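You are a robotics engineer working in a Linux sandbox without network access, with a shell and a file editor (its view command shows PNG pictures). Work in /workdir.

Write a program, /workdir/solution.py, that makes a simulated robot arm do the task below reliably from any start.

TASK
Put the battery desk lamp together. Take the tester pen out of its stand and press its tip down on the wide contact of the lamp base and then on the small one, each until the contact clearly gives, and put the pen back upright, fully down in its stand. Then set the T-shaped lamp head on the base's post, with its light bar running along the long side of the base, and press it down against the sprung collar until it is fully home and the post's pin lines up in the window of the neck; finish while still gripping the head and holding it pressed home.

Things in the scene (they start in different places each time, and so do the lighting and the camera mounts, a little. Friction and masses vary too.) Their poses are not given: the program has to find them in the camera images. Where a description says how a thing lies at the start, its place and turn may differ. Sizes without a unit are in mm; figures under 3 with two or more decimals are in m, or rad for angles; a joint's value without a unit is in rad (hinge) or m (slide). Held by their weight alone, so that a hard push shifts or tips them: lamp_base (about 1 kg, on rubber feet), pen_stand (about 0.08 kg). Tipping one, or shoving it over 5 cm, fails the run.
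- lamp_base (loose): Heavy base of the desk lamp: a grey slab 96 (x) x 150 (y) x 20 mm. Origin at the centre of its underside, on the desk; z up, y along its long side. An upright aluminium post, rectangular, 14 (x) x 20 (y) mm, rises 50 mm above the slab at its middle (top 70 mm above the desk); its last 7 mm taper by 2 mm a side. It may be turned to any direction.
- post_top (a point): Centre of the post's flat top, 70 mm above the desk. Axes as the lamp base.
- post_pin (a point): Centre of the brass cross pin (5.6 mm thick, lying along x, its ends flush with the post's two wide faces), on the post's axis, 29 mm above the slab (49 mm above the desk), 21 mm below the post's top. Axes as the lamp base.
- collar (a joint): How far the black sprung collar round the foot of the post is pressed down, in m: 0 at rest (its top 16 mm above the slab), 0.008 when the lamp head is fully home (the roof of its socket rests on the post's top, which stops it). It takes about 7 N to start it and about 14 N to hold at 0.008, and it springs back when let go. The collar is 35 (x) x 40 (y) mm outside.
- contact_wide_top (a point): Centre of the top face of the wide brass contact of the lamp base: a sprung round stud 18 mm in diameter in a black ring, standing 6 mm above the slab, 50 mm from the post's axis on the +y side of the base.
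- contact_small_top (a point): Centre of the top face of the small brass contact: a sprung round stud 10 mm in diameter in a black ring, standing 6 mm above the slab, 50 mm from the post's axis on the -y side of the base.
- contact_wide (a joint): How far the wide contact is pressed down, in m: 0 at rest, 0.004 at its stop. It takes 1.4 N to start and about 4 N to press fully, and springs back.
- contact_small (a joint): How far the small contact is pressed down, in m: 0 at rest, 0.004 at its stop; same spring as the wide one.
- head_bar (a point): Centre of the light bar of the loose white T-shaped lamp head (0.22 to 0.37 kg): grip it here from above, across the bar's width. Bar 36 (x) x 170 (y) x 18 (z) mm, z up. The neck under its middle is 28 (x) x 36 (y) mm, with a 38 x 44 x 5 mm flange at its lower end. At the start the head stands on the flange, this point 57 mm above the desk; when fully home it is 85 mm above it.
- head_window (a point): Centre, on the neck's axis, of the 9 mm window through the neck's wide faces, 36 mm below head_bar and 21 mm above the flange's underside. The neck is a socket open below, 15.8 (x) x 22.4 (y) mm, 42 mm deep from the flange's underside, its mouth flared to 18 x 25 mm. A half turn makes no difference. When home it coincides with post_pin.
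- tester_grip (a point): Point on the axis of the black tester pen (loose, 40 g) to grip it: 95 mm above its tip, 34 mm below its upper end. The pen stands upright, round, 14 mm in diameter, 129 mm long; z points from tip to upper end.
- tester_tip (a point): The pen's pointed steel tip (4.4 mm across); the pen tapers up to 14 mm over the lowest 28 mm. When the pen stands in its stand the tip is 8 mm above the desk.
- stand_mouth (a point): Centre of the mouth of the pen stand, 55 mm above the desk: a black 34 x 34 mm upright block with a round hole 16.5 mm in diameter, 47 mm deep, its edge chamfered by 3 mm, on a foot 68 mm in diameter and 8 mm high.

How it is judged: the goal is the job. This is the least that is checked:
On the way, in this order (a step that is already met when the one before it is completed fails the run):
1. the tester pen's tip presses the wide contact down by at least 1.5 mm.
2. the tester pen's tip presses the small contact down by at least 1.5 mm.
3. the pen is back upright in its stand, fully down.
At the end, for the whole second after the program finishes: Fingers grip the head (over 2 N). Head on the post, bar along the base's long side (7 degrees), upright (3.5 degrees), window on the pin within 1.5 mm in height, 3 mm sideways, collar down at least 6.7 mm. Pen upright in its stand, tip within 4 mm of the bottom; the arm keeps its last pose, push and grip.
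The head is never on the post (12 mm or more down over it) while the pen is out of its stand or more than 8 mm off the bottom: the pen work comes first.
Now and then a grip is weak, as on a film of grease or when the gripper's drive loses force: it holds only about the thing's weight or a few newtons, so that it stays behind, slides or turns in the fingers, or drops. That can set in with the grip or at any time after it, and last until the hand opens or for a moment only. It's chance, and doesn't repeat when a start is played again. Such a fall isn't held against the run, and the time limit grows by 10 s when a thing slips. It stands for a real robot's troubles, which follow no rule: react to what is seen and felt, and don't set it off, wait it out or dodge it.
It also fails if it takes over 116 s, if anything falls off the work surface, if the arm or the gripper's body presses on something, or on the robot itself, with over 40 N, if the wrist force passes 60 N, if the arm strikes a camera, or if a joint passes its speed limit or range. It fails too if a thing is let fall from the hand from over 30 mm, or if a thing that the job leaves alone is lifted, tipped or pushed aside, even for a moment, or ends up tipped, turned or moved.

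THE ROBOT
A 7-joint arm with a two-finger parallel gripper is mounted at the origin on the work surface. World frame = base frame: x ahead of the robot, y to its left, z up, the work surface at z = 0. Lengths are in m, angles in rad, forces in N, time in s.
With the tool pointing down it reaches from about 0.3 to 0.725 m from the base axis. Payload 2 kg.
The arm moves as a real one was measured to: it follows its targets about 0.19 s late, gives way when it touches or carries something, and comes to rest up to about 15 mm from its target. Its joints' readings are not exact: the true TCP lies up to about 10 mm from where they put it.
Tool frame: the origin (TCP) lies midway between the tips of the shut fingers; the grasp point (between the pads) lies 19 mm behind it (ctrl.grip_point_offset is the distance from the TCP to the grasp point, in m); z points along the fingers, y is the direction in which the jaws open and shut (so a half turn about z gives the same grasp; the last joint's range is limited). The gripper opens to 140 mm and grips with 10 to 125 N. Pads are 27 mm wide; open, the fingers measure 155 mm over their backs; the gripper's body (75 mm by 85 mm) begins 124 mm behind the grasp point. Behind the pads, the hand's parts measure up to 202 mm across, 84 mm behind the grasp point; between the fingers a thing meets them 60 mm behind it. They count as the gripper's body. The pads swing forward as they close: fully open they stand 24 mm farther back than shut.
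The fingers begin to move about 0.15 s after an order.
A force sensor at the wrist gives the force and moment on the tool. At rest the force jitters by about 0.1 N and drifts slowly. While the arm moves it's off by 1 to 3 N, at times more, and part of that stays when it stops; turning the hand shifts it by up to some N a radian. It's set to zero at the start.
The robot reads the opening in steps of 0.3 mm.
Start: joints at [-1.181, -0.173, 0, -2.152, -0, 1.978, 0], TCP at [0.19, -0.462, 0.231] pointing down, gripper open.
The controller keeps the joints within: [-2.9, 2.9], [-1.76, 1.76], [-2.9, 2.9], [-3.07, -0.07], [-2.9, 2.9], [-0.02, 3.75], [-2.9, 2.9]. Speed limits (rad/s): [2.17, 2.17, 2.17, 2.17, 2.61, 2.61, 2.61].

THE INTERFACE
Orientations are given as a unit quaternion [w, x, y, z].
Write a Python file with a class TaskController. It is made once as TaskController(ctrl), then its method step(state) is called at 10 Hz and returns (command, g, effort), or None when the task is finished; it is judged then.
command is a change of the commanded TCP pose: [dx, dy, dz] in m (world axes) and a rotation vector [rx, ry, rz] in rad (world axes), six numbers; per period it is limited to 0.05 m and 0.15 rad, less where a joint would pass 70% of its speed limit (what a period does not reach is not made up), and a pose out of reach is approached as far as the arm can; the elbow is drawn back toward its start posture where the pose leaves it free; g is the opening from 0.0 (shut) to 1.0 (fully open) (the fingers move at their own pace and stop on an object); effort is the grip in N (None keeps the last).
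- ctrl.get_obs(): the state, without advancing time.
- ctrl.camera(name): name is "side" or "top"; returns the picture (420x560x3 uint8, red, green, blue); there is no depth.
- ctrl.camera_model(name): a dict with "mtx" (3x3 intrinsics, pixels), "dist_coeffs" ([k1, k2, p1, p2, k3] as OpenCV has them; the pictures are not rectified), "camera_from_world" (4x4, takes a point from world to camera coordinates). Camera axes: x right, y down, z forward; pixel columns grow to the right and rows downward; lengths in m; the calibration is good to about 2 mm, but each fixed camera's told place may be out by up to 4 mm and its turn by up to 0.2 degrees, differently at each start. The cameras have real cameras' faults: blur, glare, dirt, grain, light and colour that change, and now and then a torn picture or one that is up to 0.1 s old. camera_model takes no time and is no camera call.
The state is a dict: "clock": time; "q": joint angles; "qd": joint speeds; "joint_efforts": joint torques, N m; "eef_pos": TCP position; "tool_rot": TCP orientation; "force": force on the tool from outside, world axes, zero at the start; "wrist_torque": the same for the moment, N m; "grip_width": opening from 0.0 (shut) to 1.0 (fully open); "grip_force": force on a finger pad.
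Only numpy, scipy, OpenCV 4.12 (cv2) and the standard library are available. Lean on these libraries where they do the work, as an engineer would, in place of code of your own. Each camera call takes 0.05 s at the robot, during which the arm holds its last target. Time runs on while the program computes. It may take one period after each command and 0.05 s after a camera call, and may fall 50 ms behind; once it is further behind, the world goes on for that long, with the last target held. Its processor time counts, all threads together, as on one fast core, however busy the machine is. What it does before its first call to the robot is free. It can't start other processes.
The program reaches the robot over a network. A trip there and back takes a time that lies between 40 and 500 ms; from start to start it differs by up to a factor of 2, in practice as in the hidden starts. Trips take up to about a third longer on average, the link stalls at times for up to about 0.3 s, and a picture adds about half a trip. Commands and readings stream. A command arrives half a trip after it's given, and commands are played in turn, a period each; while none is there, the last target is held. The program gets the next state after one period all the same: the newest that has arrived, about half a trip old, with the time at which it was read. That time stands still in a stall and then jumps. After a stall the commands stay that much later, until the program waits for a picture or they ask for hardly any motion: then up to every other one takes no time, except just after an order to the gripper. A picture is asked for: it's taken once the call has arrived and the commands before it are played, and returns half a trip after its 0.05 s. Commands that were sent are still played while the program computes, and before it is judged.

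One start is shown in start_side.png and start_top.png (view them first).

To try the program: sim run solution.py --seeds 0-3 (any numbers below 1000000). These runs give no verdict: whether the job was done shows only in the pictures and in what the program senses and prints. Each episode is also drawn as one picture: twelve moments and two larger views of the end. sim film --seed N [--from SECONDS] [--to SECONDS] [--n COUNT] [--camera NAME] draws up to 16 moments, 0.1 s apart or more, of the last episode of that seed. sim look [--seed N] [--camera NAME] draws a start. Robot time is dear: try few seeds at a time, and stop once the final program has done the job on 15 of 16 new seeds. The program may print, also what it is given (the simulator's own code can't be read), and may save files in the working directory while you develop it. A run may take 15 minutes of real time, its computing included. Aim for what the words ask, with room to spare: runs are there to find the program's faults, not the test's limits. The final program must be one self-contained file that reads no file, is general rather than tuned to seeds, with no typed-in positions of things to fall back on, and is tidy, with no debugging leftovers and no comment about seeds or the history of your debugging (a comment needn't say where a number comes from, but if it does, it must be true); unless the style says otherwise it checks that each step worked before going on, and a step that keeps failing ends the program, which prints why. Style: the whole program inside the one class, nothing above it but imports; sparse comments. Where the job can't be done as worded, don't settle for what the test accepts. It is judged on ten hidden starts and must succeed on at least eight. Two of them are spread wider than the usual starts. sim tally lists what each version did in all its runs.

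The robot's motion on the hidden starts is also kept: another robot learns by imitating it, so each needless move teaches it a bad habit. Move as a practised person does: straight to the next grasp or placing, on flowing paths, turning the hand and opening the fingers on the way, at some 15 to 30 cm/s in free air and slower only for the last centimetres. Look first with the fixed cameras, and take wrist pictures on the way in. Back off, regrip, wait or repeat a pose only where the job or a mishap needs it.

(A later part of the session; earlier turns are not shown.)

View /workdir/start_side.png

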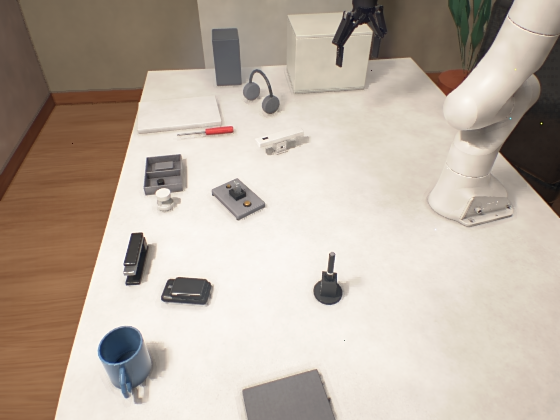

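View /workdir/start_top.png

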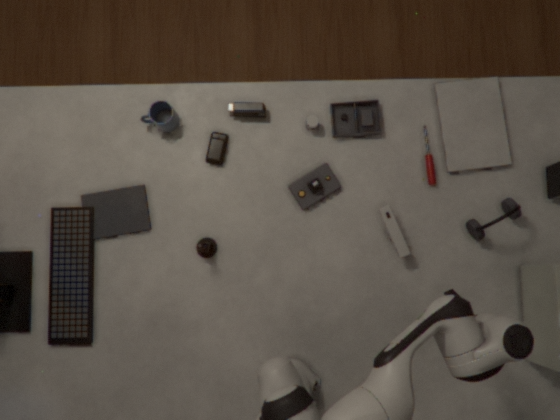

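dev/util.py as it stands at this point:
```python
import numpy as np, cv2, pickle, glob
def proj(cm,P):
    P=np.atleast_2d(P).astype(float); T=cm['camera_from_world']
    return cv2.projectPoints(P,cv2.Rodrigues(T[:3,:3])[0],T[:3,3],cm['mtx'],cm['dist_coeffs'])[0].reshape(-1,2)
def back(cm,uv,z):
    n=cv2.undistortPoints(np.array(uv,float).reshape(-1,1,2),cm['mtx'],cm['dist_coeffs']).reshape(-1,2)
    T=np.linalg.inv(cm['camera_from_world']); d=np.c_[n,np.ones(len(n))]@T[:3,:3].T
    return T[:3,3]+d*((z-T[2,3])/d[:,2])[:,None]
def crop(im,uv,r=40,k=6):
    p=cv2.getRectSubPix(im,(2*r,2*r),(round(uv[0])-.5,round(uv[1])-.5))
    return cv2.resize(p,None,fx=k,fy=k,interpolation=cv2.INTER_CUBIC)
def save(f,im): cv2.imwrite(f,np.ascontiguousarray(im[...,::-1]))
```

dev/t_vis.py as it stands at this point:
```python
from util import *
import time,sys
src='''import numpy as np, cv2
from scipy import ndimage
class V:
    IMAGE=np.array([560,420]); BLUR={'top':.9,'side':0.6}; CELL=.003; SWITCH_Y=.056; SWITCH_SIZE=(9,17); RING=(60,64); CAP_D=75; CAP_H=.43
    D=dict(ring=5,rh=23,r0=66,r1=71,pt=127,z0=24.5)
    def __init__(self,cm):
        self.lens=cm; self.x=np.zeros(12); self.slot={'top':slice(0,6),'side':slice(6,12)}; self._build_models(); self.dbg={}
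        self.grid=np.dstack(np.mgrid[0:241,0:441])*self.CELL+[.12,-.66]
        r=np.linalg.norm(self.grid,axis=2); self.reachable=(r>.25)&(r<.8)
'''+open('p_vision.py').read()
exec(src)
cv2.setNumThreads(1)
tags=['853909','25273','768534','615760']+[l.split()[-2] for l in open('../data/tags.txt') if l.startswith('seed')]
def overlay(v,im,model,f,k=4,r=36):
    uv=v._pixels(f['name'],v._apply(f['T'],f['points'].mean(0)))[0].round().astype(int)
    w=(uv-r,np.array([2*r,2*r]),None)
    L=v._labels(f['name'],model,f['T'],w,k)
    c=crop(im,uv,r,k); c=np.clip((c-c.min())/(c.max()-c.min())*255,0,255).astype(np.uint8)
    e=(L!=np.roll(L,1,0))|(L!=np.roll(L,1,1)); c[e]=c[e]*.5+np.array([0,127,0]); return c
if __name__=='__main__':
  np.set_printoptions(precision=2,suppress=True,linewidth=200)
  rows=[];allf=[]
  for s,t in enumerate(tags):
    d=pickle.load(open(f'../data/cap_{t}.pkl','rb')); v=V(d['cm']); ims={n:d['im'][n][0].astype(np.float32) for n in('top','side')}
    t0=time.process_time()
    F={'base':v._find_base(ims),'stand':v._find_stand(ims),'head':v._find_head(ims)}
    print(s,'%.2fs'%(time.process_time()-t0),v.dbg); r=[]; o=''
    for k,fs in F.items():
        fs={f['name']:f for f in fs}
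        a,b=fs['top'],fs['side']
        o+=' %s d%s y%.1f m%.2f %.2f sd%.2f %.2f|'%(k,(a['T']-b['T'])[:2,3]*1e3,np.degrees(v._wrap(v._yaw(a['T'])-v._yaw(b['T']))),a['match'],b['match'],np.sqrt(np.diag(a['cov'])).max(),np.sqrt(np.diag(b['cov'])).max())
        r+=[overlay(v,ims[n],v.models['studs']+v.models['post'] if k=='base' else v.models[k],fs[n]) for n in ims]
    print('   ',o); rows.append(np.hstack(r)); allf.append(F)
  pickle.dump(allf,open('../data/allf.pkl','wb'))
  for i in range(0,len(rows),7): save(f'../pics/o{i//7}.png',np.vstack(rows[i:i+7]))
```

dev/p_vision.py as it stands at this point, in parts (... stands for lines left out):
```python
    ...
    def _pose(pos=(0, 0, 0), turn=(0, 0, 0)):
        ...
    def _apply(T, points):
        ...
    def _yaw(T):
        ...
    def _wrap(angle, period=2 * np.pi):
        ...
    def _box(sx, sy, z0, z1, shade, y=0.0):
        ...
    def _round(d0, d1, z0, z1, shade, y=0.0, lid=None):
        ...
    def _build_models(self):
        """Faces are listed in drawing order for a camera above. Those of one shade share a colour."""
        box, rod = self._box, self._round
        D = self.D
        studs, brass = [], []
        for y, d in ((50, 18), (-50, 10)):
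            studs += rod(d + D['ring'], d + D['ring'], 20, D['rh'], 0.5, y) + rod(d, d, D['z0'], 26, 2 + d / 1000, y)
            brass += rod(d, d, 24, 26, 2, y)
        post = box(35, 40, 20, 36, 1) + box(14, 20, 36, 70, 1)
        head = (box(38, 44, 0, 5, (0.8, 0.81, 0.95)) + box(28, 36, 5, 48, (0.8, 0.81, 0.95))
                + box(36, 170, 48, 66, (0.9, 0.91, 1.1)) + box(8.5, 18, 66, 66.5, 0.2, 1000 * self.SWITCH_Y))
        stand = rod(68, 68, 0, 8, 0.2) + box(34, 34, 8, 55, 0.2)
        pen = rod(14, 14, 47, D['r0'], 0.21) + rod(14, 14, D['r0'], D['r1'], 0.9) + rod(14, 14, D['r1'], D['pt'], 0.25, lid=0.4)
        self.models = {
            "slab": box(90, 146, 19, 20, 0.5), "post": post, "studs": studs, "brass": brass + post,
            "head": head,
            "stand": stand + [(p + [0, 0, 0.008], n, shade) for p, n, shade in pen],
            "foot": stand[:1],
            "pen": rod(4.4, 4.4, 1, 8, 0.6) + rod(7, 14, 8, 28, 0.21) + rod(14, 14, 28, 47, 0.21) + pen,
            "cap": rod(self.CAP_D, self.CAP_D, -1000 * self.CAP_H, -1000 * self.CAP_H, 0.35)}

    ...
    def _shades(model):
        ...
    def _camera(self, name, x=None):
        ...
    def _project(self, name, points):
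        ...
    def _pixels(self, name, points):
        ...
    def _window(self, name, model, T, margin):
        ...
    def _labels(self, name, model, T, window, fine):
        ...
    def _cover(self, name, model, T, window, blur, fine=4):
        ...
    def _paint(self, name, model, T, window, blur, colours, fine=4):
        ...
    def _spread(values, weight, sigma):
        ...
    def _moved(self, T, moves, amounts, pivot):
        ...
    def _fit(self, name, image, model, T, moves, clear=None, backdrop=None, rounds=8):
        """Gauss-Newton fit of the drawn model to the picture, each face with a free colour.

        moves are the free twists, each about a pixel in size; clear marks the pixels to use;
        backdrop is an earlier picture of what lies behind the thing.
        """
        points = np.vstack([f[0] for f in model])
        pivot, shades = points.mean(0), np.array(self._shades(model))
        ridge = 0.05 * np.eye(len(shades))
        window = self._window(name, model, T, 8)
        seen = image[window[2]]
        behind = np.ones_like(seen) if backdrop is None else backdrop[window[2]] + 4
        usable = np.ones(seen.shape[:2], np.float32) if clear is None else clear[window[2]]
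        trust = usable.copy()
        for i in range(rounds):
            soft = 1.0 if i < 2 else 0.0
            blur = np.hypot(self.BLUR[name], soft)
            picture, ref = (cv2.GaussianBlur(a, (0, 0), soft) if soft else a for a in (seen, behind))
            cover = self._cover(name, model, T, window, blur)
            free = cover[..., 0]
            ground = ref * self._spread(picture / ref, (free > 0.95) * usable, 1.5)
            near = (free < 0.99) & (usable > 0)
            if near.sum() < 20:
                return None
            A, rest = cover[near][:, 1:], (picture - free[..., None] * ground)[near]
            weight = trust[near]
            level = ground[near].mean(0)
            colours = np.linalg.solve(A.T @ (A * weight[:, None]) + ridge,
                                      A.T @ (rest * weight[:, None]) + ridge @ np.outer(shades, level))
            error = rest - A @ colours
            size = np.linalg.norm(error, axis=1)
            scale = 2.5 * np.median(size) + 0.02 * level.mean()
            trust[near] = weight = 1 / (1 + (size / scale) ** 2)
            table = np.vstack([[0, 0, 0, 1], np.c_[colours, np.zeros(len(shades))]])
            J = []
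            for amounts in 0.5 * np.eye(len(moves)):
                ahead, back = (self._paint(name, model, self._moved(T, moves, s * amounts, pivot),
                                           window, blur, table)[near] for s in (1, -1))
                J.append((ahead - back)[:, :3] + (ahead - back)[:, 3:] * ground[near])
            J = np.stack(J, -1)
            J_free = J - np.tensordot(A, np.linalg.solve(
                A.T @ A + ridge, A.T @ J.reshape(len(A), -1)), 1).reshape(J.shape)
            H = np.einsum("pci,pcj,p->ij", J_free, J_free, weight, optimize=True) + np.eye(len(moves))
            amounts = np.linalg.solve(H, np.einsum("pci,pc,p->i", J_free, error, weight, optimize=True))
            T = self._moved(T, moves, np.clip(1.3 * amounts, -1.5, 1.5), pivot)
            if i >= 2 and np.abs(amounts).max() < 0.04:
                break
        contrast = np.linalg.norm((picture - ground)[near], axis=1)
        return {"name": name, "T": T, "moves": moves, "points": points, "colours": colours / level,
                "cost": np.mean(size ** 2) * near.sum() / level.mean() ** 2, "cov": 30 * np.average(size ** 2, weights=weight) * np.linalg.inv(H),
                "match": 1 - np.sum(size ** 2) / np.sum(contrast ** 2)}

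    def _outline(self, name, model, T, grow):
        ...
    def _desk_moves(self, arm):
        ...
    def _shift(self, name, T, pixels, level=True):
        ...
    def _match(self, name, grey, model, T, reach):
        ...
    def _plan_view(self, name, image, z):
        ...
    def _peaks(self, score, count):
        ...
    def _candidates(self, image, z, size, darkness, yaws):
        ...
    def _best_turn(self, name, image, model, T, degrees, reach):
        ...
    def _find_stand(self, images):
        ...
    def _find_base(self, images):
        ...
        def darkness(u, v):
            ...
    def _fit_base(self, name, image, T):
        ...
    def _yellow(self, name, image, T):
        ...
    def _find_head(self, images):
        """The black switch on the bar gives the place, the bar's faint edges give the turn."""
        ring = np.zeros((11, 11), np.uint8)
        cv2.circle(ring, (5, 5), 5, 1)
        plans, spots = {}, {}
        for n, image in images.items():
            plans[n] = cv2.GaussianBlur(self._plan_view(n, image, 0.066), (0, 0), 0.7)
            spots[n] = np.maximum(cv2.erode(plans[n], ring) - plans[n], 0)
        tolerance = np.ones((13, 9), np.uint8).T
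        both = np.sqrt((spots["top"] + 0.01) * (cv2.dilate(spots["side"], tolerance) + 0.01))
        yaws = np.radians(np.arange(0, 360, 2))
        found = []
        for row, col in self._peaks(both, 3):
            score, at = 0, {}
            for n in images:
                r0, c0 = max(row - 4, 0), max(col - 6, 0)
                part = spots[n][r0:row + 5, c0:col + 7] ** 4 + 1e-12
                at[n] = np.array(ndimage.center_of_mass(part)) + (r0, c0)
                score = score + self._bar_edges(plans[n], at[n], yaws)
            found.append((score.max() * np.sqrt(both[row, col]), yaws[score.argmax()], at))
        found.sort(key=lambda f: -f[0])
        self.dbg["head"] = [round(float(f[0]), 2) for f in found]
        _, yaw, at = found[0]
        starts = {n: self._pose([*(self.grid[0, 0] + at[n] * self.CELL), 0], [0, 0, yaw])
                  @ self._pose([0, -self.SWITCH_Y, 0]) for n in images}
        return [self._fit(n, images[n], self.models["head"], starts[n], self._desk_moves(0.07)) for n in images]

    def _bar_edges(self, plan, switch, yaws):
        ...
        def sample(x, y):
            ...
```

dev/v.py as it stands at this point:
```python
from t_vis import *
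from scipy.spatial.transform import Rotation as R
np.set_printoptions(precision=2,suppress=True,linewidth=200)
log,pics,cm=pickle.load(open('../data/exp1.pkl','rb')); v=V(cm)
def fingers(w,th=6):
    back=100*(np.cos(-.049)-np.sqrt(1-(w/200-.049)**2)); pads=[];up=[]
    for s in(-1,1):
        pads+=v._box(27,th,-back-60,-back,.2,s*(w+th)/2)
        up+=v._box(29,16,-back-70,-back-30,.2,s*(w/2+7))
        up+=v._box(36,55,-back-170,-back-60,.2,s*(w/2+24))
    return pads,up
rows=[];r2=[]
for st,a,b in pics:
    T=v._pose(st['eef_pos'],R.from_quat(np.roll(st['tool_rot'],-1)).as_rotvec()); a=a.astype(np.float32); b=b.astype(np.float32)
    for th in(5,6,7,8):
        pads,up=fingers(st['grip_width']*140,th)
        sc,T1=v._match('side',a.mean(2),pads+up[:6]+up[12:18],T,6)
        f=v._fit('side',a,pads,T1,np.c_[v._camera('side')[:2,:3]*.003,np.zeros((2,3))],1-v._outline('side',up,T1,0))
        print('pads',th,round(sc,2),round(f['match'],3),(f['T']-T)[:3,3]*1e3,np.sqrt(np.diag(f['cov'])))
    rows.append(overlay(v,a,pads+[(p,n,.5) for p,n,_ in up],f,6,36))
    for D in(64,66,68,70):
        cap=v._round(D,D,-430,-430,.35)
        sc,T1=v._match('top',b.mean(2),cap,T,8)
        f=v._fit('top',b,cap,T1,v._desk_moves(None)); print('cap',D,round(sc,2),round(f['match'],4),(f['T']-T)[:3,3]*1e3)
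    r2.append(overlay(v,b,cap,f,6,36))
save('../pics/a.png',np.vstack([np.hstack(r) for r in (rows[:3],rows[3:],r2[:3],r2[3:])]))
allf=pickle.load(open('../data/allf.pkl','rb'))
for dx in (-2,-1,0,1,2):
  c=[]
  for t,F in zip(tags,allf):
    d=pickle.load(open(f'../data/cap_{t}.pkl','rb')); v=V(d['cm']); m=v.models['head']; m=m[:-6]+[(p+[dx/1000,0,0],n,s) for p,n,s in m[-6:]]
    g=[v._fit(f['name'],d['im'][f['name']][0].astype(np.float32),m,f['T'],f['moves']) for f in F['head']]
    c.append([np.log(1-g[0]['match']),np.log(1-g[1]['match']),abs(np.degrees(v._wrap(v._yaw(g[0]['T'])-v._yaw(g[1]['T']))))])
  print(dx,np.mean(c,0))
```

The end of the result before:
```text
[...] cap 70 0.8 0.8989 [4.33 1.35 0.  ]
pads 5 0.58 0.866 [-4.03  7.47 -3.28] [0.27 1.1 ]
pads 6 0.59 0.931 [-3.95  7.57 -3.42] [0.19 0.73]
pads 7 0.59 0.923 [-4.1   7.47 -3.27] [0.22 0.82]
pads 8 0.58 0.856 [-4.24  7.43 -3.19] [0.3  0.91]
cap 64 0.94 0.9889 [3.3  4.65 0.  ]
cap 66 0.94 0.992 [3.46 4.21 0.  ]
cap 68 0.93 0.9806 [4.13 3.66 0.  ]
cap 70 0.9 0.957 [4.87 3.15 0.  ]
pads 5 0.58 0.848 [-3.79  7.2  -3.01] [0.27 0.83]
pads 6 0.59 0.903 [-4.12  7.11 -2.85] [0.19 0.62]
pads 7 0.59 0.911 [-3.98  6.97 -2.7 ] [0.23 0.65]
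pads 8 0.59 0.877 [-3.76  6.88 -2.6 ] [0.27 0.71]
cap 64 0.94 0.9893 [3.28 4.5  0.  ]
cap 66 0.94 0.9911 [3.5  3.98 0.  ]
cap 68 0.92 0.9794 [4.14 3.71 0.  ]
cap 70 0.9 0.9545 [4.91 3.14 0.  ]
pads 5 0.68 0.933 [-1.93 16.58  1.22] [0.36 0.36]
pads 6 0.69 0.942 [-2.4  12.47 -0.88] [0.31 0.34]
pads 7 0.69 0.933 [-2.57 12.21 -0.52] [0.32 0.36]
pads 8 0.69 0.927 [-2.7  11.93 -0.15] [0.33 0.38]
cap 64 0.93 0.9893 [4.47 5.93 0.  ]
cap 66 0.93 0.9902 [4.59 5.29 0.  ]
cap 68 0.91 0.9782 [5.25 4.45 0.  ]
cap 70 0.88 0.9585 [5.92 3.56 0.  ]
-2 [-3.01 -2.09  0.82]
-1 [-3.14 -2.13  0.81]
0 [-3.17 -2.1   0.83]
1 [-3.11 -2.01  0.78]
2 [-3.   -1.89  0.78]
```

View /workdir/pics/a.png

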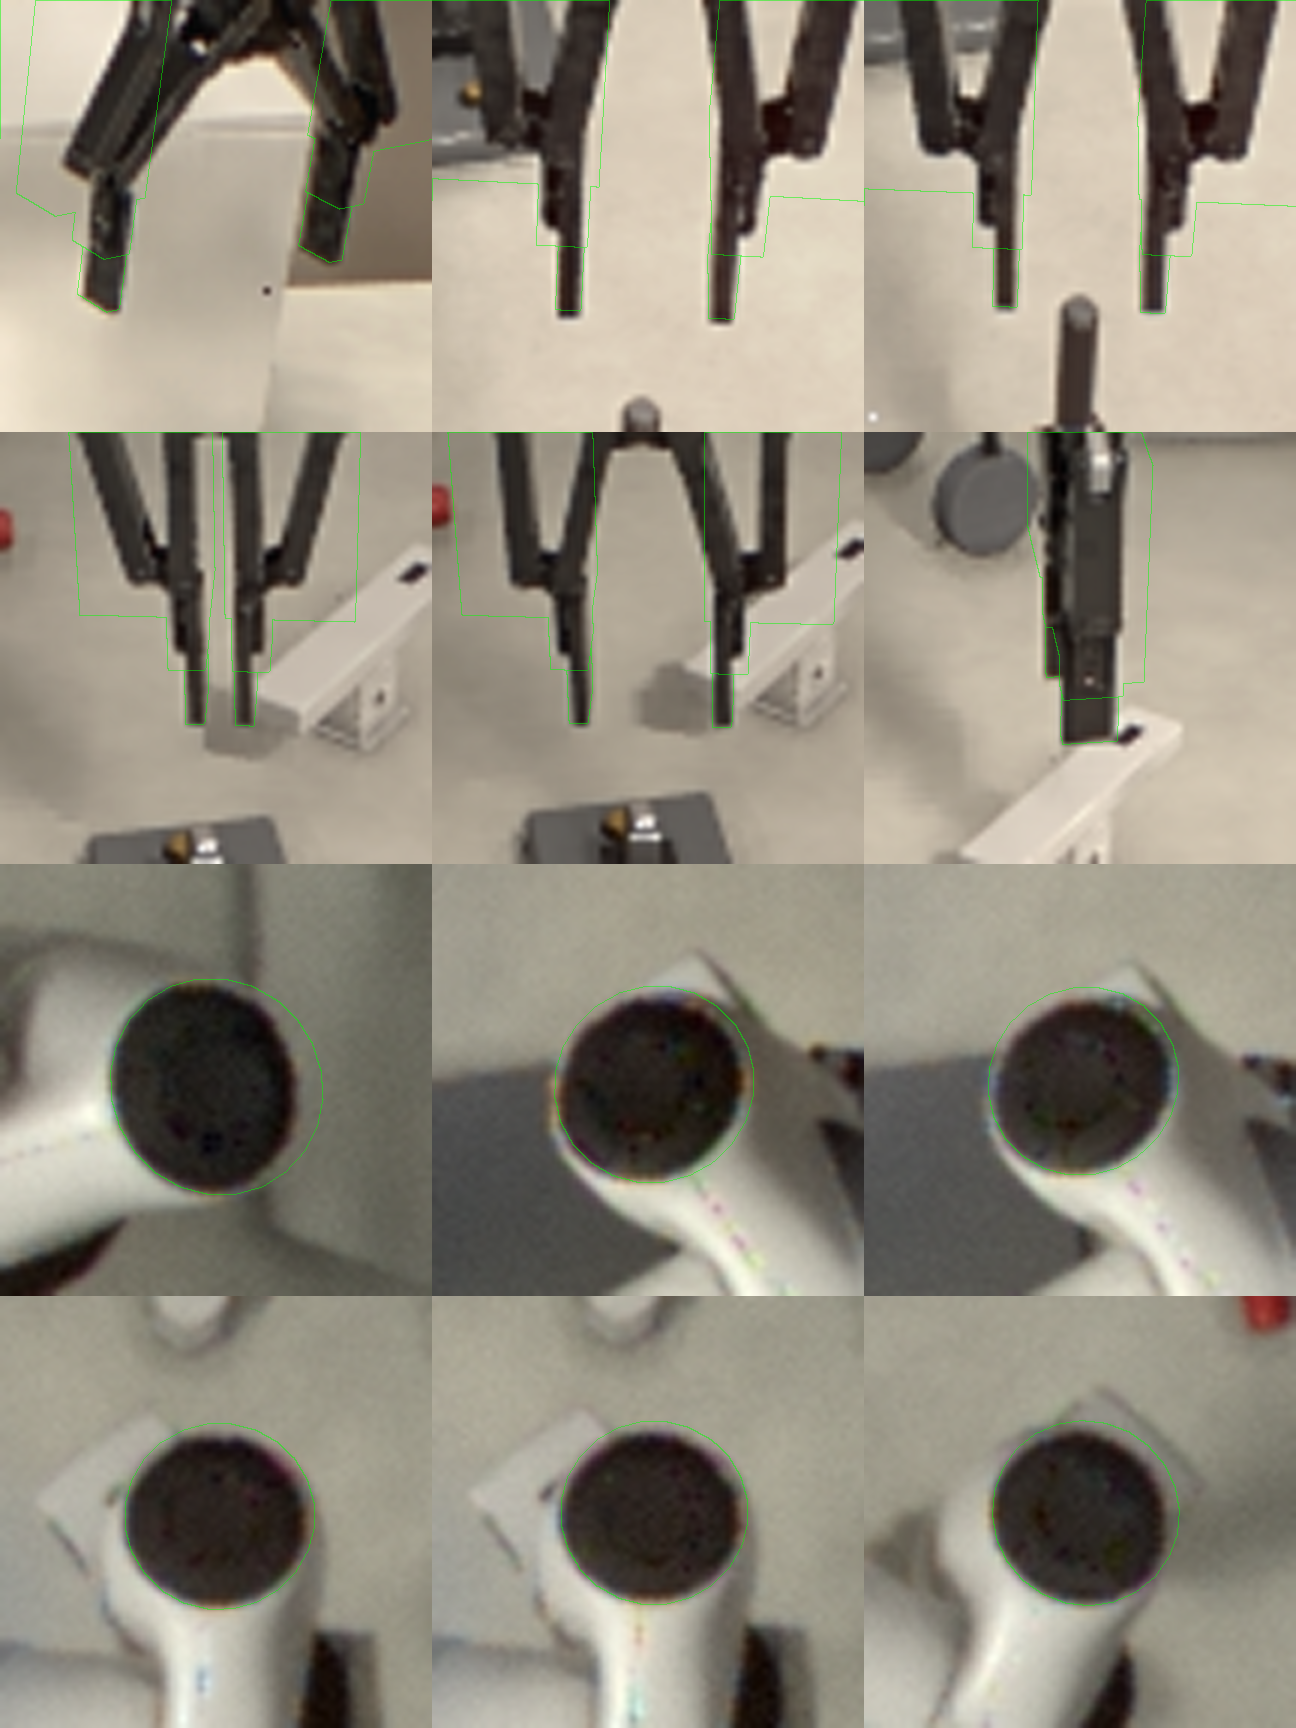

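```bash
cd /workdir/dev; python3 - <<'E'
s=open('p_vision.py').read()
def rep(a,b,n=1):
    global s
    assert s.count(a)>=1,a
    s=s.replace(a,b)
rep("        D = self.D\n","")
for k,x in dict(ring=5,rh=23,r0=66,r1=71,pt=127,z0=24.5).items(): rep("D['%s']"%k,str(x))
rep('''"cap": rod(self.CAP_D, self.CAP_D, -1000 * self.CAP_H, -1000 * self.CAP_H, 0.35)}
''','''"cap": [(rod(66, 66, 0, 0, 0.35)[0][0] * [0.94, 1, 1], np.zeros(3), 0.35)]}

    def _fingers(self):
        """The pads, and generous boxes round the rest of the hand, in the tool's frame."""
        width = 1000 * self.OPEN * self.state["grip_width"]
        tip = -100 * (np.cos(0.049) - np.sqrt(1 - (width / 200 - 0.049) ** 2))
        pads, rest = [], []
        for s in (-1, 1):
            pads += self._box(27, 6.5, tip - 60, tip, 0.2, s * (width + 6.5) / 2)
            rest += self._box(29, 16, tip - 70, tip - 32, 0.2, s * (width / 2 + 7))
            rest += self._box(36, 62, tip - 190, tip - 62, 0.2, s * (width / 4 + 36))
        return pads, rest
''')
import re
s=re.sub(r"        self\.dbg\[.*\n","",s)
rep('"cost": np.mean(size ** 2) * near.sum() / level.mean() ** 2, ','')
rep("np.ones((13, 9), np.uint8).T","np.ones((9, 13), np.uint8)")
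open('p_vision.py','w').write(s)
E
cat > p_head.py <<'E'
import cv2
import numpy as np
from scipy import ndimage
from scipy.spatial.transform import Rotation


class TaskController:
    """Tests the lamp base's contacts with the pen, then presses the lamp head home.

    Drawn models are fitted to the two cameras' pictures. A Kalman filter turns the fits and
    the heights felt by touch into the things' poses and the errors of cameras and joints.
    The job is a generator that yields one command per period.
    """

    class Failure(Exception):
        """A step keeps failing."""

    class Slip(Exception):
        """The thing is no longer held as it was gripped."""

    DT = 0.1
    OPEN = 0.14
    IMAGE = np.array([560, 420])
    BLUR = {"top": 0.9, "side": 0.6}
    CELL = 0.003
    SWITCH_Y = 0.056
    CAP = (0.0, 0.0, -0.43)
    TCP_FROM_WRIST = 0.351
    # Modified Denavit-Hartenberg a, d and alpha (in quarter turns).
    LINKS = ((0, 0.333, 0), (0, 0, -1), (0, 0.316, 1), (0.0825, 0, 1),
             (-0.0825, 0.384, -1), (0, 0, 1), (0.088, 0, 1))
    GRIP_HEIGHT = {"pen": 0.095, "head": 0.057}
    WIDTH = {"pen": 0.014, "head": 0.036}
    FAST, NEAR, CREEP = 0.28, 0.07, 0.01

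    def __init__(self, ctrl):
        cv2.setNumThreads(1)
        self._build_models()
        self.grid = np.dstack(np.mgrid[0:241, 0:441]) * self.CELL + [0.12, -0.66]
        radius = np.linalg.norm(self.grid, axis=2)
        self.reachable = (radius > 0.25) & (radius < 0.8)

        mount = [0.0025] * 3 + [0.002] * 3
        spreads = {"top": mount, "side": mount, "joints": [0.004] * 7, "drift": [0.001] * 3,
                   "base": [0.05, 0.05, 0.5], "stand": [0.05, 0.05, 0.5], "head": [0.05, 0.05, 0.5],
                   "held": [0.0] * 6}
        ends = np.cumsum([len(s) for s in spreads.values()])
        self.slot = {k: slice(end - len(s), end) for (k, s), end in zip(spreads.items(), ends)}
        self.P = np.diag(np.concatenate(list(spreads.values())) ** 2)
        self.x = np.zeros(len(self.P))

        self.ctrl = ctrl
        self.lens = {n: ctrl.camera_model(n) for n in ("top", "side")}
        self.grasp_point = np.array([0, 0, -ctrl.grip_point_offset])
        self.opening, self.effort = self.OPEN, 60.0
        self.holding = None
        self.bias = np.zeros(6)
        self.job = self._job()

    def step(self, state):
        self.state = state
        try:
            return next(self.job), self.opening / self.OPEN, self.effort
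        except StopIteration:
            return None
        except self.Failure as reason:
            print(f"Stopped at {self.state['clock']:.1f} s: {reason}")
            return None

E
cat > p_est.py <<'E'
    # ------------------------------------------------------------------ estimation

    def _read_hand(self):
        T = self._pose(self.state["eef_pos"])
        T[:3, :3] = Rotation.from_quat(np.roll(self.state["tool_rot"], -1)).as_matrix()
        return T

    def _kinematics(self):
        """The hand's pose as read and its Jacobian, kept for as long as the state is current."""
        if self.cached[0] is not self.state:
            read, T, J = self._read_hand(), np.eye(4), []
            for (a, d, quarter), q in zip(self.LINKS, self.state["q"]):
                T = T @ self._pose([a, 0, 0], [quarter * np.pi / 2, 0, 0]) @ self._pose([0, 0, d], [0, 0, q])
                J.append(np.r_[np.cross(T[:3, 2], read[:3, 3] - T[:3, 3]), T[:3, 2]])
            self.cached = self.state, read, np.array(J).T
        return self.cached[1:]

    def _nudged(self, T, twist):
        moved = self._pose(turn=twist[3:]) @ T
        moved[:3, 3] = T[:3, 3] + twist[:3]
        return moved

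    @staticmethod
    def _between(A, B):
        """The shift and turn, in world axes, that take pose A to pose B."""
        return np.r_[B[:3, 3] - A[:3, 3], Rotation.from_matrix(B[:3, :3] @ A[:3, :3].T).as_rotvec()]

    def _hand_error(self, x):
        return self._kinematics()[1] @ x[self.slot["joints"]] + np.r_[x[self.slot["drift"]], 0, 0, 0]

    def _in_hand(self, x):
        e = x[self.slot["held"]]
        return self._pose(self.grasp_point + e[:3], e[3:]) @ self.gripped

    def _where(self, thing, x=None):
        """Estimated true pose of the hand, the wrist's cap, the held thing or a thing on the desk."""
        x = self.x if x is None else x
        if thing in ("base", "stand", "head"):
            px, py, yaw = x[self.slot[thing]]
            return self._pose([px, py, 0], [0, 0, yaw])
        hand = self._nudged(self._kinematics()[0], self._hand_error(x))
        if thing == "cap":
            return hand @ self._pose(turn=[0, 0, -self.state["q"][6]]) @ self._pose(self.CAP)
        return hand @ self._in_hand(x) if thing == "held" else hand

    def _loosen(self, key, spread):
        block = self.slot[key]
        self.P[block, block] += np.diag(np.square(spread))

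    def _reset(self, key, value, spread):
        block = self.slot[key]
        self.x[block], self.P[block], self.P[:, block] = value, 0, 0
        self._loosen(key, spread)

    def _update(self, misfit, noise, gate=np.inf):
        """Kalman update with the news that misfit(x) is zero; refused if beyond gate deviations."""
        r = np.atleast_1d(misfit(self.x))
        H = np.array([(misfit(self.x + dx) - r) / 1e-4 for dx in 1e-4 * np.eye(len(self.x))]).T
        S_inv = np.linalg.inv(H @ self.P @ H.T + noise)
        self.last = r, np.sqrt(r @ S_inv @ r)
        if r @ S_inv @ r > gate ** 2:
            return False
        K = self.P @ H.T @ S_inv
        self.x = self.x - K @ r
        self.P = self.P - K @ H @ self.P
        self.P = (self.P + self.P.T) / 2
        return True

    def _observe(self, thing, fit, floor=0.2, gate=4.5):
        """Take in a fit, as the amounts of its free moves by which the estimate's picture differs."""
        if fit is None or fit["match"] < 0.4:
            return False
        name, moves, pivot = fit["name"], fit["moves"], fit["points"].mean(0)
        points = fit["points"][::max(1, len(fit["points"]) // 11)]
        seen = self._pixels(name, self._apply(fit["T"], points))
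        J = np.array([(self._pixels(name, self._apply(self._moved(fit["T"], moves, a, pivot), points)) - seen).ravel()
                      for a in np.eye(len(moves))]).T
        back = np.linalg.pinv(J)

        def misfit(x):
            C = self._camera(name, x) @ self._where(thing, x)
            return back @ (self._project(name, self._apply(C, points)) - seen).ravel()

        return self._update(misfit, fit["cov"] + floor ** 2 * np.eye(len(moves)), gate)

    def _felt_height(self, z):
        self._update(lambda x: self._where("held", x)[2, 3:] - z, [[0.0005 ** 2]], 5)

    # ------------------------------------------------------------------ looking

    def _picture(self, name):
        image = self.ctrl.camera(name).astype(np.float32)
        self.state = self.ctrl.get_obs()
        return image

    def _across(self, name):
        """Shifts across a camera's view."""
        return np.c_[0.003 * self._camera(name)[:2, :3], np.zeros((2, 3))]

    def _survey(self):
        finders = {"base": self._find_base, "stand": self._find_stand, "head": self._find_head}
        for _ in range(4):
            began = self.state["clock"]
            images = {n: self._picture(n) for n in self.lens}
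            # A picture takes about a trip and a half; the arm adds its own lag.
            self.delay = int(np.clip(round(((self.state["clock"] - began) / 3 + 0.33) / self.DT), 4, 8))
            before = self.x.copy(), self.P.copy()
            missing = [thing for thing, find in finders.items() if not self._enter(thing, find(images))]
            if not missing:
                self.backdrop = images["side"]
                self._see_cap(images["top"])
                return
            self.x, self.P = before
        raise self.Failure(f"the cameras do not agree on a place for the {missing[0]}")

    def _enter(self, thing, fits):
        if None in fits:
            return False
        T = fits[-1]["T"]
        self._reset(thing, [*T[:2, 3], self._yaw(T)], [0.05, 0.05, 0.5])
        return all(self._observe(thing, fit, 0.3 if thing == "head" else 0.2) for fit in fits)

    def _see_cap(self, image):
        _, T = self._match("top", image.mean(2), self.models["cap"], self._where("cap"), 8)
        return self._observe("cap", self._fit("top", image, self.models["cap"], T, self._desk_moves(None)), 1.0)

    def _see_fingers(self, image):
        pads, rest = self._fingers()
        hand = self._where("hand")
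        T = self._search(image, pads, hand, 1 - self._outline("side", rest, hand, 3), 7)
        clear = 1 - self._outline("side", rest, T, 0)
        return self._observe("hand", self._fit("side", image, pads, T, self._across("side"), clear, self.backdrop))

    def _search(self, image, model, T, clear, reach):
        """Shift across the side view at which the model best explains what is new in the picture."""
        window = self._window("side", model, T, 2)
        shades = np.array([(0, 0)] + [(s, 1) for s in self._shades(model)])
        drawn = self._paint("side", model, T, window, self.BLUR["side"], shades, 2)
        cover = drawn[..., 1] * clear[window[2]]
        size, centre = tuple(window[1] + 2 * reach), tuple(window[0] + (window[1] - 1) / 2)
        now, then = (cv2.getRectSubPix(a.mean(2), size, centre) for a in (image, self.backdrop))
        then *= np.median(now / (then + 1))
        look = drawn[..., 0] / (drawn[..., 1] + 1e-6) * np.percentile(then, 75)
        cost = (cv2.matchTemplate(now ** 2 - (now - then) ** 2, cover, cv2.TM_CCORR)
                - 2 * cv2.matchTemplate(now, cover * look, cv2.TM_CCORR))
        return self._shift("side", T, np.array(cv2.minMaxLoc(cost)[2]) - reach, level=False)

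    def _see_held(self, image):
        """Fit the thing in the fingers; it may have slid along them or turned about the jaws' axis."""
        model, hand = self.models[self.holding], self._where("hand")
        clear = 1 - self._outline("side", sum(self._fingers(), []), hand, 1)
        if self.holding == "pen":
            clear *= 1 - self._outline("side", self._round(16, 16, 85, 135, 0), self._where("held"), 1)
        moves = np.vstack([self._across("side"), np.r_[0, 0, 0, 0.05 * self._camera("side")[2, :3]]])
        fit = self._fit("side", image, model, self._where("held"), moves, clear, self.backdrop)
        return self._observe("held", fit, 0.25)

    def _look(self, see):
        """Let the arm come to rest and take in a side picture; a spoilt one is taken again."""
        yield from self._settle()
        return any(see(self._picture("side")) for _ in range(2))

E
cat > p_move.py <<'E'
    # ------------------------------------------------------------------ moving

    def _send(self, twist):
        self.command = self._nudged(self.command, twist)
        yield twist
        if self.holding and self.OPEN * self.state["grip_width"] < self.WIDTH[self.holding] - 0.007:
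            raise self.Slip(f"the {self.holding} has left the fingers")

    def _wait(self, periods):
        for _ in range(periods):
            yield from self._send(np.zeros(6))

    def _settle(self):
        for _ in range(12):
            speed = self._kinematics()[1] @ self.state["qd"]
            if np.linalg.norm(speed[:3]) < 0.015 and abs(speed[5]) < 0.1:
                break
            yield from self._wait(1)

    def _reading_for(self, T):
        """What the hand must read for the held thing, or else the hand, to be truly at T."""
        hand = T @ np.linalg.inv(self._in_hand(self.x)) if self.holding else T
        return self._nudged(hand, -self._hand_error(self.x))

    def _travel(self, T, over, clear=0.0, opening=None):
        """Arch to T: rise, cross at the height over and come down, turning on the way.

        Heights are those of the held thing, or else the hand; it rises straight up to clear.
        """
        start = self.command
        goal = self._nudged(self._reading_for(T), self.bias)
        lift = goal[2, 3] - T[2, 3]
        a, b = start[:3, 3], goal[:3, 3]
        top = max(over + lift, b[2])
        span = np.linalg.norm((b - a)[:2])
        turn = self._between(start, goal)[3:]
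        up = np.r_[a[:2], max(a[2], clear + lift)]
        inset = min(0.03 / max(span, 1e-6), 0.3) * (b - a)[:2]
        points = np.array([a, up, np.r_[a[:2] + inset, max(top, up[2])], np.r_[b[:2] - inset, top], b])
        times = np.linalg.norm(np.diff(points, axis=0), axis=1) / (self.FAST * np.array([0.6, 0.8, 1, 0.6]))
        swing = self._wrap(np.arctan2(b[1], b[0]) - np.arctan2(a[1], a[0]))
        needed = max(np.linalg.norm(turn) / 1.2, abs(swing - turn[2]) / 1.4)
        times[1:] *= max(1, needed / max(times[1:].sum(), 1e-3))
        knots = np.r_[0, np.cumsum(times + 1e-4)]
        t = np.arange(-0.25, knots[-1] + 0.35, self.DT / 5)
        path = np.c_[np.array([np.interp(t, knots, p) for p in points.T]).T - a,
                     np.outer(np.interp(t, knots[[1, -1]], [0, 1]), turn)]
        window = np.hanning(27)
        path = ndimage.convolve1d(path, window / window.sum(), axis=0, mode="nearest")
        for twist in path[5::5]:
            if opening is not None and twist[2] >= up[2] - a[2] - 0.005:
                self.opening = opening
            yield from self._send(self._between(self.command, self._nudged(start, twist)))
        self._loosen("drift", [0.0015 * np.sqrt(span)] * 3)

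    def _lower(self, T, z_touch=None, force=None, z_guided=-1.0, speed=CREEP):
        """Come straight down to T, steering out the arm's lag and friction.

        With a force given, creep on from z_touch until it is felt, or until T is passed.
        Below z_guided the thing is led by what it is in, and sideways forces are eased.
        Returns the heights and the upward forces on the way, and whether the force was met.
        """
        thing = "held" if self.holding else "hand"
        sent = [np.zeros(6)] * self.delay
        rest = [self.state["force"]]
        trace, rate, waited = [], 0.0, 0
        for _ in range(120):
            error = self._between(self._kinematics()[0], self._reading_for(T))
            z = self._where(thing)[2, 3]
            coming = np.sum(sent[-self.delay:], axis=0)
            ahead = z + coming[2]
            felt = self.state["force"] - np.median(rest[-8:], axis=0)
            if force is None or (z > z_touch + 0.003 and felt[2] < 1.5):
                rest.append(self.state["force"])
            trace.append((z, felt[2]))
            off = np.linalg.norm(error[:2])
            if felt[2] > (force or 8.0):
                return np.array(trace), True
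            if force is None and abs(error[2]) < 0.0025 and (off < 0.0015 or waited > 10):
                break
            if force is not None and z < T[2, 3]:
                break
            twist = np.clip(0.5 * (error - coming), -self.STEER, self.STEER)
            if z < z_guided:
                twist[:] = 0
                side = felt[:2] - np.clip(felt[:2], -2, 2)
                twist[:2] = np.clip(0.0001 * side, -0.0006, 0.0006)
            gap = ahead - (T[2, 3] if force is None else z_touch + 0.004)
            wanted = min(self.NEAR, np.sqrt(2 * 0.12 * max(gap, 0)), max(gap, 0) / self.DT)
            if gap < 0.002:
                lined_up = off < 0.0015 or waited > 10 or gap < -0.003
                waited += not lined_up
                wanted = max(wanted, speed * lined_up if force else 0)
            rate = min(wanted, rate + 0.03)
            twist[2] = -rate * self.DT
            sent.append(twist)
            yield from self._send(twist)
            if z > z_guided and felt[2] < 1:
                self.bias = (self._between(self._reading_for(T), self.command)) * [1, 1, 0, 1, 1, 1]
        return np.array(trace), False

    def _hand_at(self, point, yaw):
        """The hand pointing down with its grasp point at point."""
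        T = self._pose(point, [0, 0, yaw]) @ self._pose(turn=[np.pi, 0, 0])
        return T @ self._pose(-self.grasp_point)

    def _easiest_yaws(self, *stops):
        """Hand yaws for (place, yaw) stops, each free by half turns: least turning within joint 7's range."""
        now = self._yaw(self.command)
        here = np.arctan2(self.command[1, 3], self.command[0, 3])
        routes = [(0.0, [now])]
        for place, yaw in stops:
            swing = np.arctan2(place[1], place[0]) - here
            options = now + self._wrap(yaw - now, np.pi) + np.pi * np.arange(-2, 3)
            routes = [(cost + abs(y - route[-1]), route + [y]) for cost, route in routes for y in options
                      if abs(self.state["q"][6] + swing - (y - now)) < 2.55 and abs(y - route[-1]) < 3.1]
        return min(routes)[1][1:]

E
cat > p_job.py <<'E'
    # ------------------------------------------------------------------ the job

    def _job(self):
        self.command = self._read_hand()
        self._survey()
        yield from self._take_pen()
        for y in (0.05, -0.05):
            yield from self._test_contact(y)
        yield from self._return_pen()
        yield from self._take_head()
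        yield from self._seat_head()

    def _upright(self, point, yaw=None):
        return self._pose(point, [0, 0, self._yaw(self._where("held")) if yaw is None else yaw])

    def _grip(self, thing, source, z):
        """Close on the thing, whose origin is z above that of source, and note how it lies in the hand."""
        self.opening = 0.0
        for _ in range(20):
            yield from self._wait(1)
            if self.state["grip_force"] > 5 and self.OPEN * self.state["grip_width"] < self.WIDTH[thing] + 0.004:
                break
        if abs(self.OPEN * self.state["grip_width"] - self.WIDTH[thing]) > 0.005:
            raise self.Slip(f"the fingers missed the {thing}")
        hand = self._where("hand")
        turn = np.pi * round(self._wrap(self._yaw(self._where(source)) - self._yaw(hand)) / np.pi - 0.5) + np.pi / 2
        self.gripped = (self._pose(turn=[np.pi, 0, 0]) @ self._pose(turn=[0, 0, turn])
                        @ self._pose([0, 0, -self.GRIP_HEIGHT[thing]]))
        self.holding = thing
        self._reset("held", 0, [0.015, 0.0003, 0.015, 0.003, 0.05, 0.003])
        jaws = hand[:3, 1]
        block = self.slot[source]
        self.P[block, block] += 0.002 ** 2 * np.outer([*jaws[:2], 0], [*jaws[:2], 0])

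        def misfit(x):
            held = self._where("held", x)
            shift = held[:3, 3] - self._where(source, x)[:3, 3] - [0, 0, z]
            return np.r_[shift, held[:3, 2] @ hand[:3, 0]]

        self._update(misfit, np.diag([0.0008, 0.0008, 0.0003, 0.015 if thing == "pen" else 0.005]) ** 2)

    def _take_pen(self):
        def grasp(rise):
            return self._hand_at(self._where("stand")[:3, 3] + [0, 0, 0.103 + rise], yaw)

        place = self._where("stand")[:3, 3]
        sight = np.linalg.inv(self._camera("side"))[:3, 3] - place
        yaw, = self._easiest_yaws((place, np.arctan2(sight[1], sight[0])))
        yield from self._travel(grasp(0.068), 0.19, opening=0.046)
        yield from self._look(self._see_fingers)
        self._see_cap(self._picture("top"))
        yield from self._lower(grasp(0))
        yield from self._grip("pen", "stand", 0.008)

    def _test_contact(self, y):
        def tip(z):
            return self._upright(self._apply(self._where("base"), [0, y, z]))

        yield from self._travel(tip(0.075), 0.1, clear=0.1 if y > 0 else 0.06)
        yield from self._look(self._see_held)
        trace, met = yield from self._lower(tip(0.012), 0.028, 6.0)
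        self._felt_height(0.022)

    def _return_pen(self):
        def tip(z):
            return self._upright(self._where("stand")[:3, 3] + [0, 0, z])

        yield from self._travel(tip(0.078), 0.1, clear=0.06)
        yield from self._look(self._see_held)
        trace, met = yield from self._lower(tip(0.0), 0.009, 2.5, z_guided=0.04)
        self._felt_height(0.008)
        self.holding, self.opening = None, 0.046
        yield from self._wait(3)

    def _take_head(self):
        def grasp(rise):
            return self._hand_at(self._where("head")[:3, 3] + [0, 0, 0.057 + rise], yaw)

        head, base = self._where("head"), self._where("base")
        yaw, _ = self._easiest_yaws(*((T[:3, 3], self._yaw(T) + np.pi / 2) for T in (head, base)))
        yield from self._travel(grasp(0.05), 0.16, clear=0.16, opening=0.07)
        yield from self._look(self._see_fingers)
        yield from self._lower(grasp(0))
        yield from self._grip("head", "head", 0.0)

    def _seat_head(self):
        def flange(z):
            return self._upright(self._where("base")[:3, 3] + [0, 0, z], yaw)

        base = self._where("base")
        hand_yaw, = self._easiest_yaws((base[:3, 3], self._yaw(base) + np.pi / 2))
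        yaw = hand_yaw + self._yaw(self._where("held")) - self._yaw(self._where("hand"))
        yaw = self._yaw(base) + np.pi * round((yaw - self._yaw(base)) / np.pi)
        yield from self._travel(flange(0.095), 0.12, clear=0.05)
        yield from self._look(self._see_held)
        trace, met = yield from self._lower(flange(0.02), 0.07, 18.0, z_guided=0.064, speed=0.02)
        yield from self._wait(10)
E
python3 - <<'E'
s=open('/workdir/dev/p_head.py').read()
s=s.replace("    TCP_FROM_WRIST = 0.351\n","").replace("0.07, 0.01\n","0.07, 0.01\n    STEER = np.array([0.003] * 3 + [0.01] * 3)\n").replace("        self.holding = None\n","        self.holding = None\n        self.cached = (None,)\n")
open('/workdir/dev/p_head.py','w').write(s)
E
cat > dbg.py <<'E'


import pickle as _pk, traceback as _tb
_Base = TaskController
class TaskController(_Base):
    def __init__(s, ctrl):
        super().__init__(ctrl); s.L={'steps':[],'pics':[],'fits':[],'traces':[],'lens':s.lens,'txt':[],'events':[]}; s.tag=None
    def say(s,*a):
        s.L['txt'].append('%.1f '%s.state['clock']+' '.join(np.array2string(x,precision=2,suppress_small=True) if isinstance(x,np.ndarray) else ('%.2f'%x if isinstance(x,float) else str(x)) for x in a))
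    def step(s, st):
        try: r=super().step(st)
        except Exception: s.say(_tb.format_exc()); print(_tb.format_exc()); r=None
        s.L['steps'].append((st,s.command.copy(),s.opening,s.holding,s._where('held' if s.holding else 'hand')))
        if r is None:
            s._picture('side'); s._picture('top'); s.L['x']=s.x; s.L['P']=s.P
            _pk.dump(s.L,open('/workdir/data/run_%s.pkl'%s.tag,'wb')); print('TAG',s.tag)
        return r
    def _picture(s,n):
        im=super()._picture(n); s.L['pics'].append((n,im.astype(np.uint8),s.state,s.x.copy(),s.P.copy(),s.holding,getattr(s,'gripped',None)))
        if s.tag is None: s.tag=int(im.astype(np.uint8).sum())%1000000
        return im
    def _fit(s,name,image,model,T,*a,**k):
        f=super()._fit(name,image,model,T,*a,**k)
        if f: f['model']=model; f['x']=s.x.copy(); f['pic']=max(i for i,p in enumerate(s.L['pics']) if p[0]==name)
        return f
    def _observe(s,thing,fit,*a,**k):
        s.last=(np.zeros(1),0.); ok=super()._observe(thing,fit,*a,**k)
        if fit: s.L['fits'].append((thing,fit)); s.say('obs',thing,fit['name'],ok,'m',float(fit['match']),'r_mm',3*s.last[0],'sig',float(s.last[1]),'sd',3*np.sqrt(np.diag(fit['cov'])))
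        return ok
    def _felt_height(s,z):
        r=super()._felt_height(z); s.say('felt',z*1e3,s.last[0]*1e3,float(s.last[1])); return r
    def _grip(s,*a):
        yield from super()._grip(*a); s.say('grip',a[0],s.state['grip_width']*140,s.state['grip_force'],s.last[0]*1e3,'held',s.x[s.slot['held']]*1e3)
    def _lower(s,T,*a,**k):
        t0=s.state['clock']; r=yield from super()._lower(T,*a,**k); s.L['traces'].append(r[0])
        s.say('lower %.1fs'%(s.state['clock']-t0),r[1],'err',s._between(s._kinematics()[0],s._reading_for(T))*1e3,'bias',s.bias*1e3,'\n      ',' '.join('%.1f:%.1f'%(z*1e3,f) for z,f in r[0][-16:])); return r
E
cat > build.sh <<'E'
cd /workdir/dev; cat p_head.py p_job.py <(echo) p_move.py p_est.py p_vision.py | sed -e :a -e '/^\n*$/{$d;N;ba' -e '}' > ../solution.py; cat ../solution.py dbg.py > debug.py
E
cat > go.sh <<'E'
cd /workdir; bash dev/build.sh; sim run ${2:-dev/debug.py} --seeds $1 > /tmp/run.txt; cat /tmp/run.txt
python3 - <<'P'
import re,shutil
seed=None
for l in open('/tmp/run.txt'):
    m=re.match(r'seed (\d+):',l)
    if m: seed=m[1]
    m=re.search(r'TAG (\d+)',l)
    if m: shutil.move(f'/workdir/data/run_{m[1]}.pkl',f'/workdir/data/s{seed}.pkl')
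P
E
cat > show.py <<'E'
from util import *
import sys; sys.path.insert(0,'..')
from solution import TaskController as TC
class C:
    grip_point_offset=.0188
    def __init__(s,l): s.l=l
    def camera_model(s,n): return s.l[n]
def overlay(v,im,model,f,k=5,r=36):
    uv=v._pixels(f['name'],v._apply(f['T'],f['points'].mean(0)))[0].round().astype(int)
    L=v._labels(f['name'],model,f['T'],(uv-r,np.array([2*r,2*r]),None),k)
    c=crop(im.astype(np.float32),uv,r,k); c=np.clip((c-c.min())/(c.max()-c.min())*255,0,255).astype(np.uint8)
    e=(L!=np.roll(L,1,0))|(L!=np.roll(L,1,1)); c[e]=c[e]*.5+np.array([0,127,0]); return c
def load(s): return pickle.load(open(f'/workdir/data/s{s}.pkl','rb'))
if __name__=='__main__':
  r=[]
  for s in sys.argv[1:]:
    L=load(s); print('== seed',s); print('\n'.join(L['txt'][6:])); v=TC(C(L['lens']))
    for thing,f in L['fits'][7:]:
        if thing=='cap': continue
        v.x=f['x']; r.append(overlay(v,L['pics'][f['pic']][1],f['model'],f))
    v.x=L['x']; r.append(crop(L['pics'][-2][1],v._pixels('side',v._where('base')[:3,3]+[0,0,.05])[0],36,5))
  while len(r)%4: r.append(r[0]*0)
  save('../pics/a.png',np.vstack([np.hstack(r[i:i+4]) for i in range(0,len(r),4)]))
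E
bash go.sh 0; python3 show.py 0
```

View /workdir/pics/a.png

```text
seed 0: ran (48.64 s, 1.12 s of it while the program computed)
  peaks (forces smoothed over 0.04 s; joint_speed as a share of its limit): {'wrist_N': 22.49, 'joint_speed': 0.4}
  printed:
    TAG 853909
seed 0 drawn, picture: /workdir/pics/film_30_0.png
1 run
== seed 0
0.7 obs cap top True m 0.99 r_mm [-5.21 -5.51] sig 1.52 sd [0.33 0.24]
6.2 obs hand side True m 0.87 r_mm [-5.65  0.52] sig 1.54 sd [0.49 1.99]
6.6 obs cap top True m 0.98 r_mm [-3.7   3.51] sig 1.26 sd [0.36 0.53]
8.9 lower 2.3s False err [ 0.1   1.37 -0.63  7.33  2.13  5.84] bias [  1.99   6.07   0.    15.15 -10.62 -10.17] 
       132.4:0.3 124.7:-0.1 116.8:-0.2 109.4:-0.2 103.9:-0.1 98.0:-0.2 95.3:-0.5 93.8:-0.1 93.6:0.4 93.2:0.6 92.7:0.5 91.5:0.0 89.4:-0.3 87.1:0.1 85.3:-0.4 84.8:-0.1
9.6 grip pen 11.89 58.38 [ 1.19 -0.02 -0.31  0.  ] held [ 0.03  0.02 -0.57 -0.16 -0.38  0.  ]
13.1 obs held side True m 0.90 r_mm [-0.12  4.67 -1.5 ] sig 0.81 sd [1.68 5.83 4.13]
17.8 lower 4.7s True err [ -0.36  -1.97 -12.48  -4.07   6.41  -5.18] bias [  2.13  -0.31   0.    -1.36 -18.72  14.64] 
       28.3:1.7 27.8:1.6 27.7:1.9 27.0:2.3 26.6:2.5 26.3:2.9 26.0:2.9 25.7:3.1 25.3:3.5 25.0:3.9 24.7:3.8 24.6:4.8 24.6:5.0 24.6:5.5 24.5:5.7 24.5:6.5
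17.8 felt 22.00 [2.48] 2.25
20.0 obs held side True m 0.85 r_mm [ 0.22 -0.33  1.09] sig 0.21 sd [1.63 3.51 5.42]
23.9 lower 3.9s True err [ -0.39  -0.16 -10.48   0.32   2.69  -0.09] bias [  3.97  -2.55   0.   -17.34 -15.44  -7.48] 
       28.6:-0.2 27.7:-0.1 26.7:1.0 26.5:1.4 26.5:1.6 26.2:1.7 25.7:1.9 25.1:2.2 24.6:2.7 24.1:2.8 23.7:3.1 23.3:3.7 22.8:3.8 22.5:5.1 22.5:5.6 22.5:6.1
23.9 felt 22.00 [0.48] 0.58
27.3 obs held side True m 0.56 r_mm [-0.72 -0.2  -7.83] sig 1.66 sd [2.56 2.63 5.52]
30.3 lower 3.1s True err [-2.87  1.81 -8.13 12.35  4.67 -0.26] bias [  4.19   3.72   0.     3.33 -13.17  -8.3 ] 
       22.0:-0.8 22.0:-0.2 21.9:-0.2 21.5:0.1 20.2:-0.1 17.6:0.5 14.2:0.1 11.9:-0.4 11.2:-0.5 11.1:0.0 11.0:-0.4 11.0:-0.0 10.5:-0.1 9.7:-0.1 9.6:0.1 8.1:2.7
30.3 felt 8.00 [0.14] 0.13
35.2 obs hand side True m 0.96 r_mm [1.05 0.57] sig 0.56 sd [0.61 1.23]
37.2 lower 2.1s False err [-0.28 -0.28 -1.88 -1.63  0.54  0.08] bias [  4.56   1.06  -0.     5.89 -19.69   9.46] 
       86.5:0.3 83.9:0.2 80.1:0.8 72.0:0.0 64.4:0.0 57.1:-0.5 51.0:-0.4 47.1:-1.2 44.8:-0.4 44.6:0.2 44.7:-0.1 44.9:0.2 44.8:0.4 43.8:0.4 41.9:-0.1 40.1:0.1
37.8 grip head 33.39 62.82 [2.84 0.1  2.09 0.  ] held [ 2.28  0.03  2.31 -0.16 -0.03  0.  ]
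40.5 obs held side True m 0.78 r_mm [-0.92  1.9   0.36] sig 1.37 sd [1.11 0.88 1.5 ]
45.3 lower 4.8s True err [-0.55  0.58 -8.03  0.03  1.78 -7.44] bias [  9.48  -3.27   0.   -14.39 -19.11   5.25] 
       36.3:6.5 36.3:6.7 36.2:7.4 35.7:7.7 35.0:8.0 34.4:8.2 33.6:8.6 32.9:9.3 32.0:10.2 31.1:10.5 30.3:11.4 29.4:12.2 28.7:13.5 28.1:15.5 28.1:16.6 28.0:18.0
```

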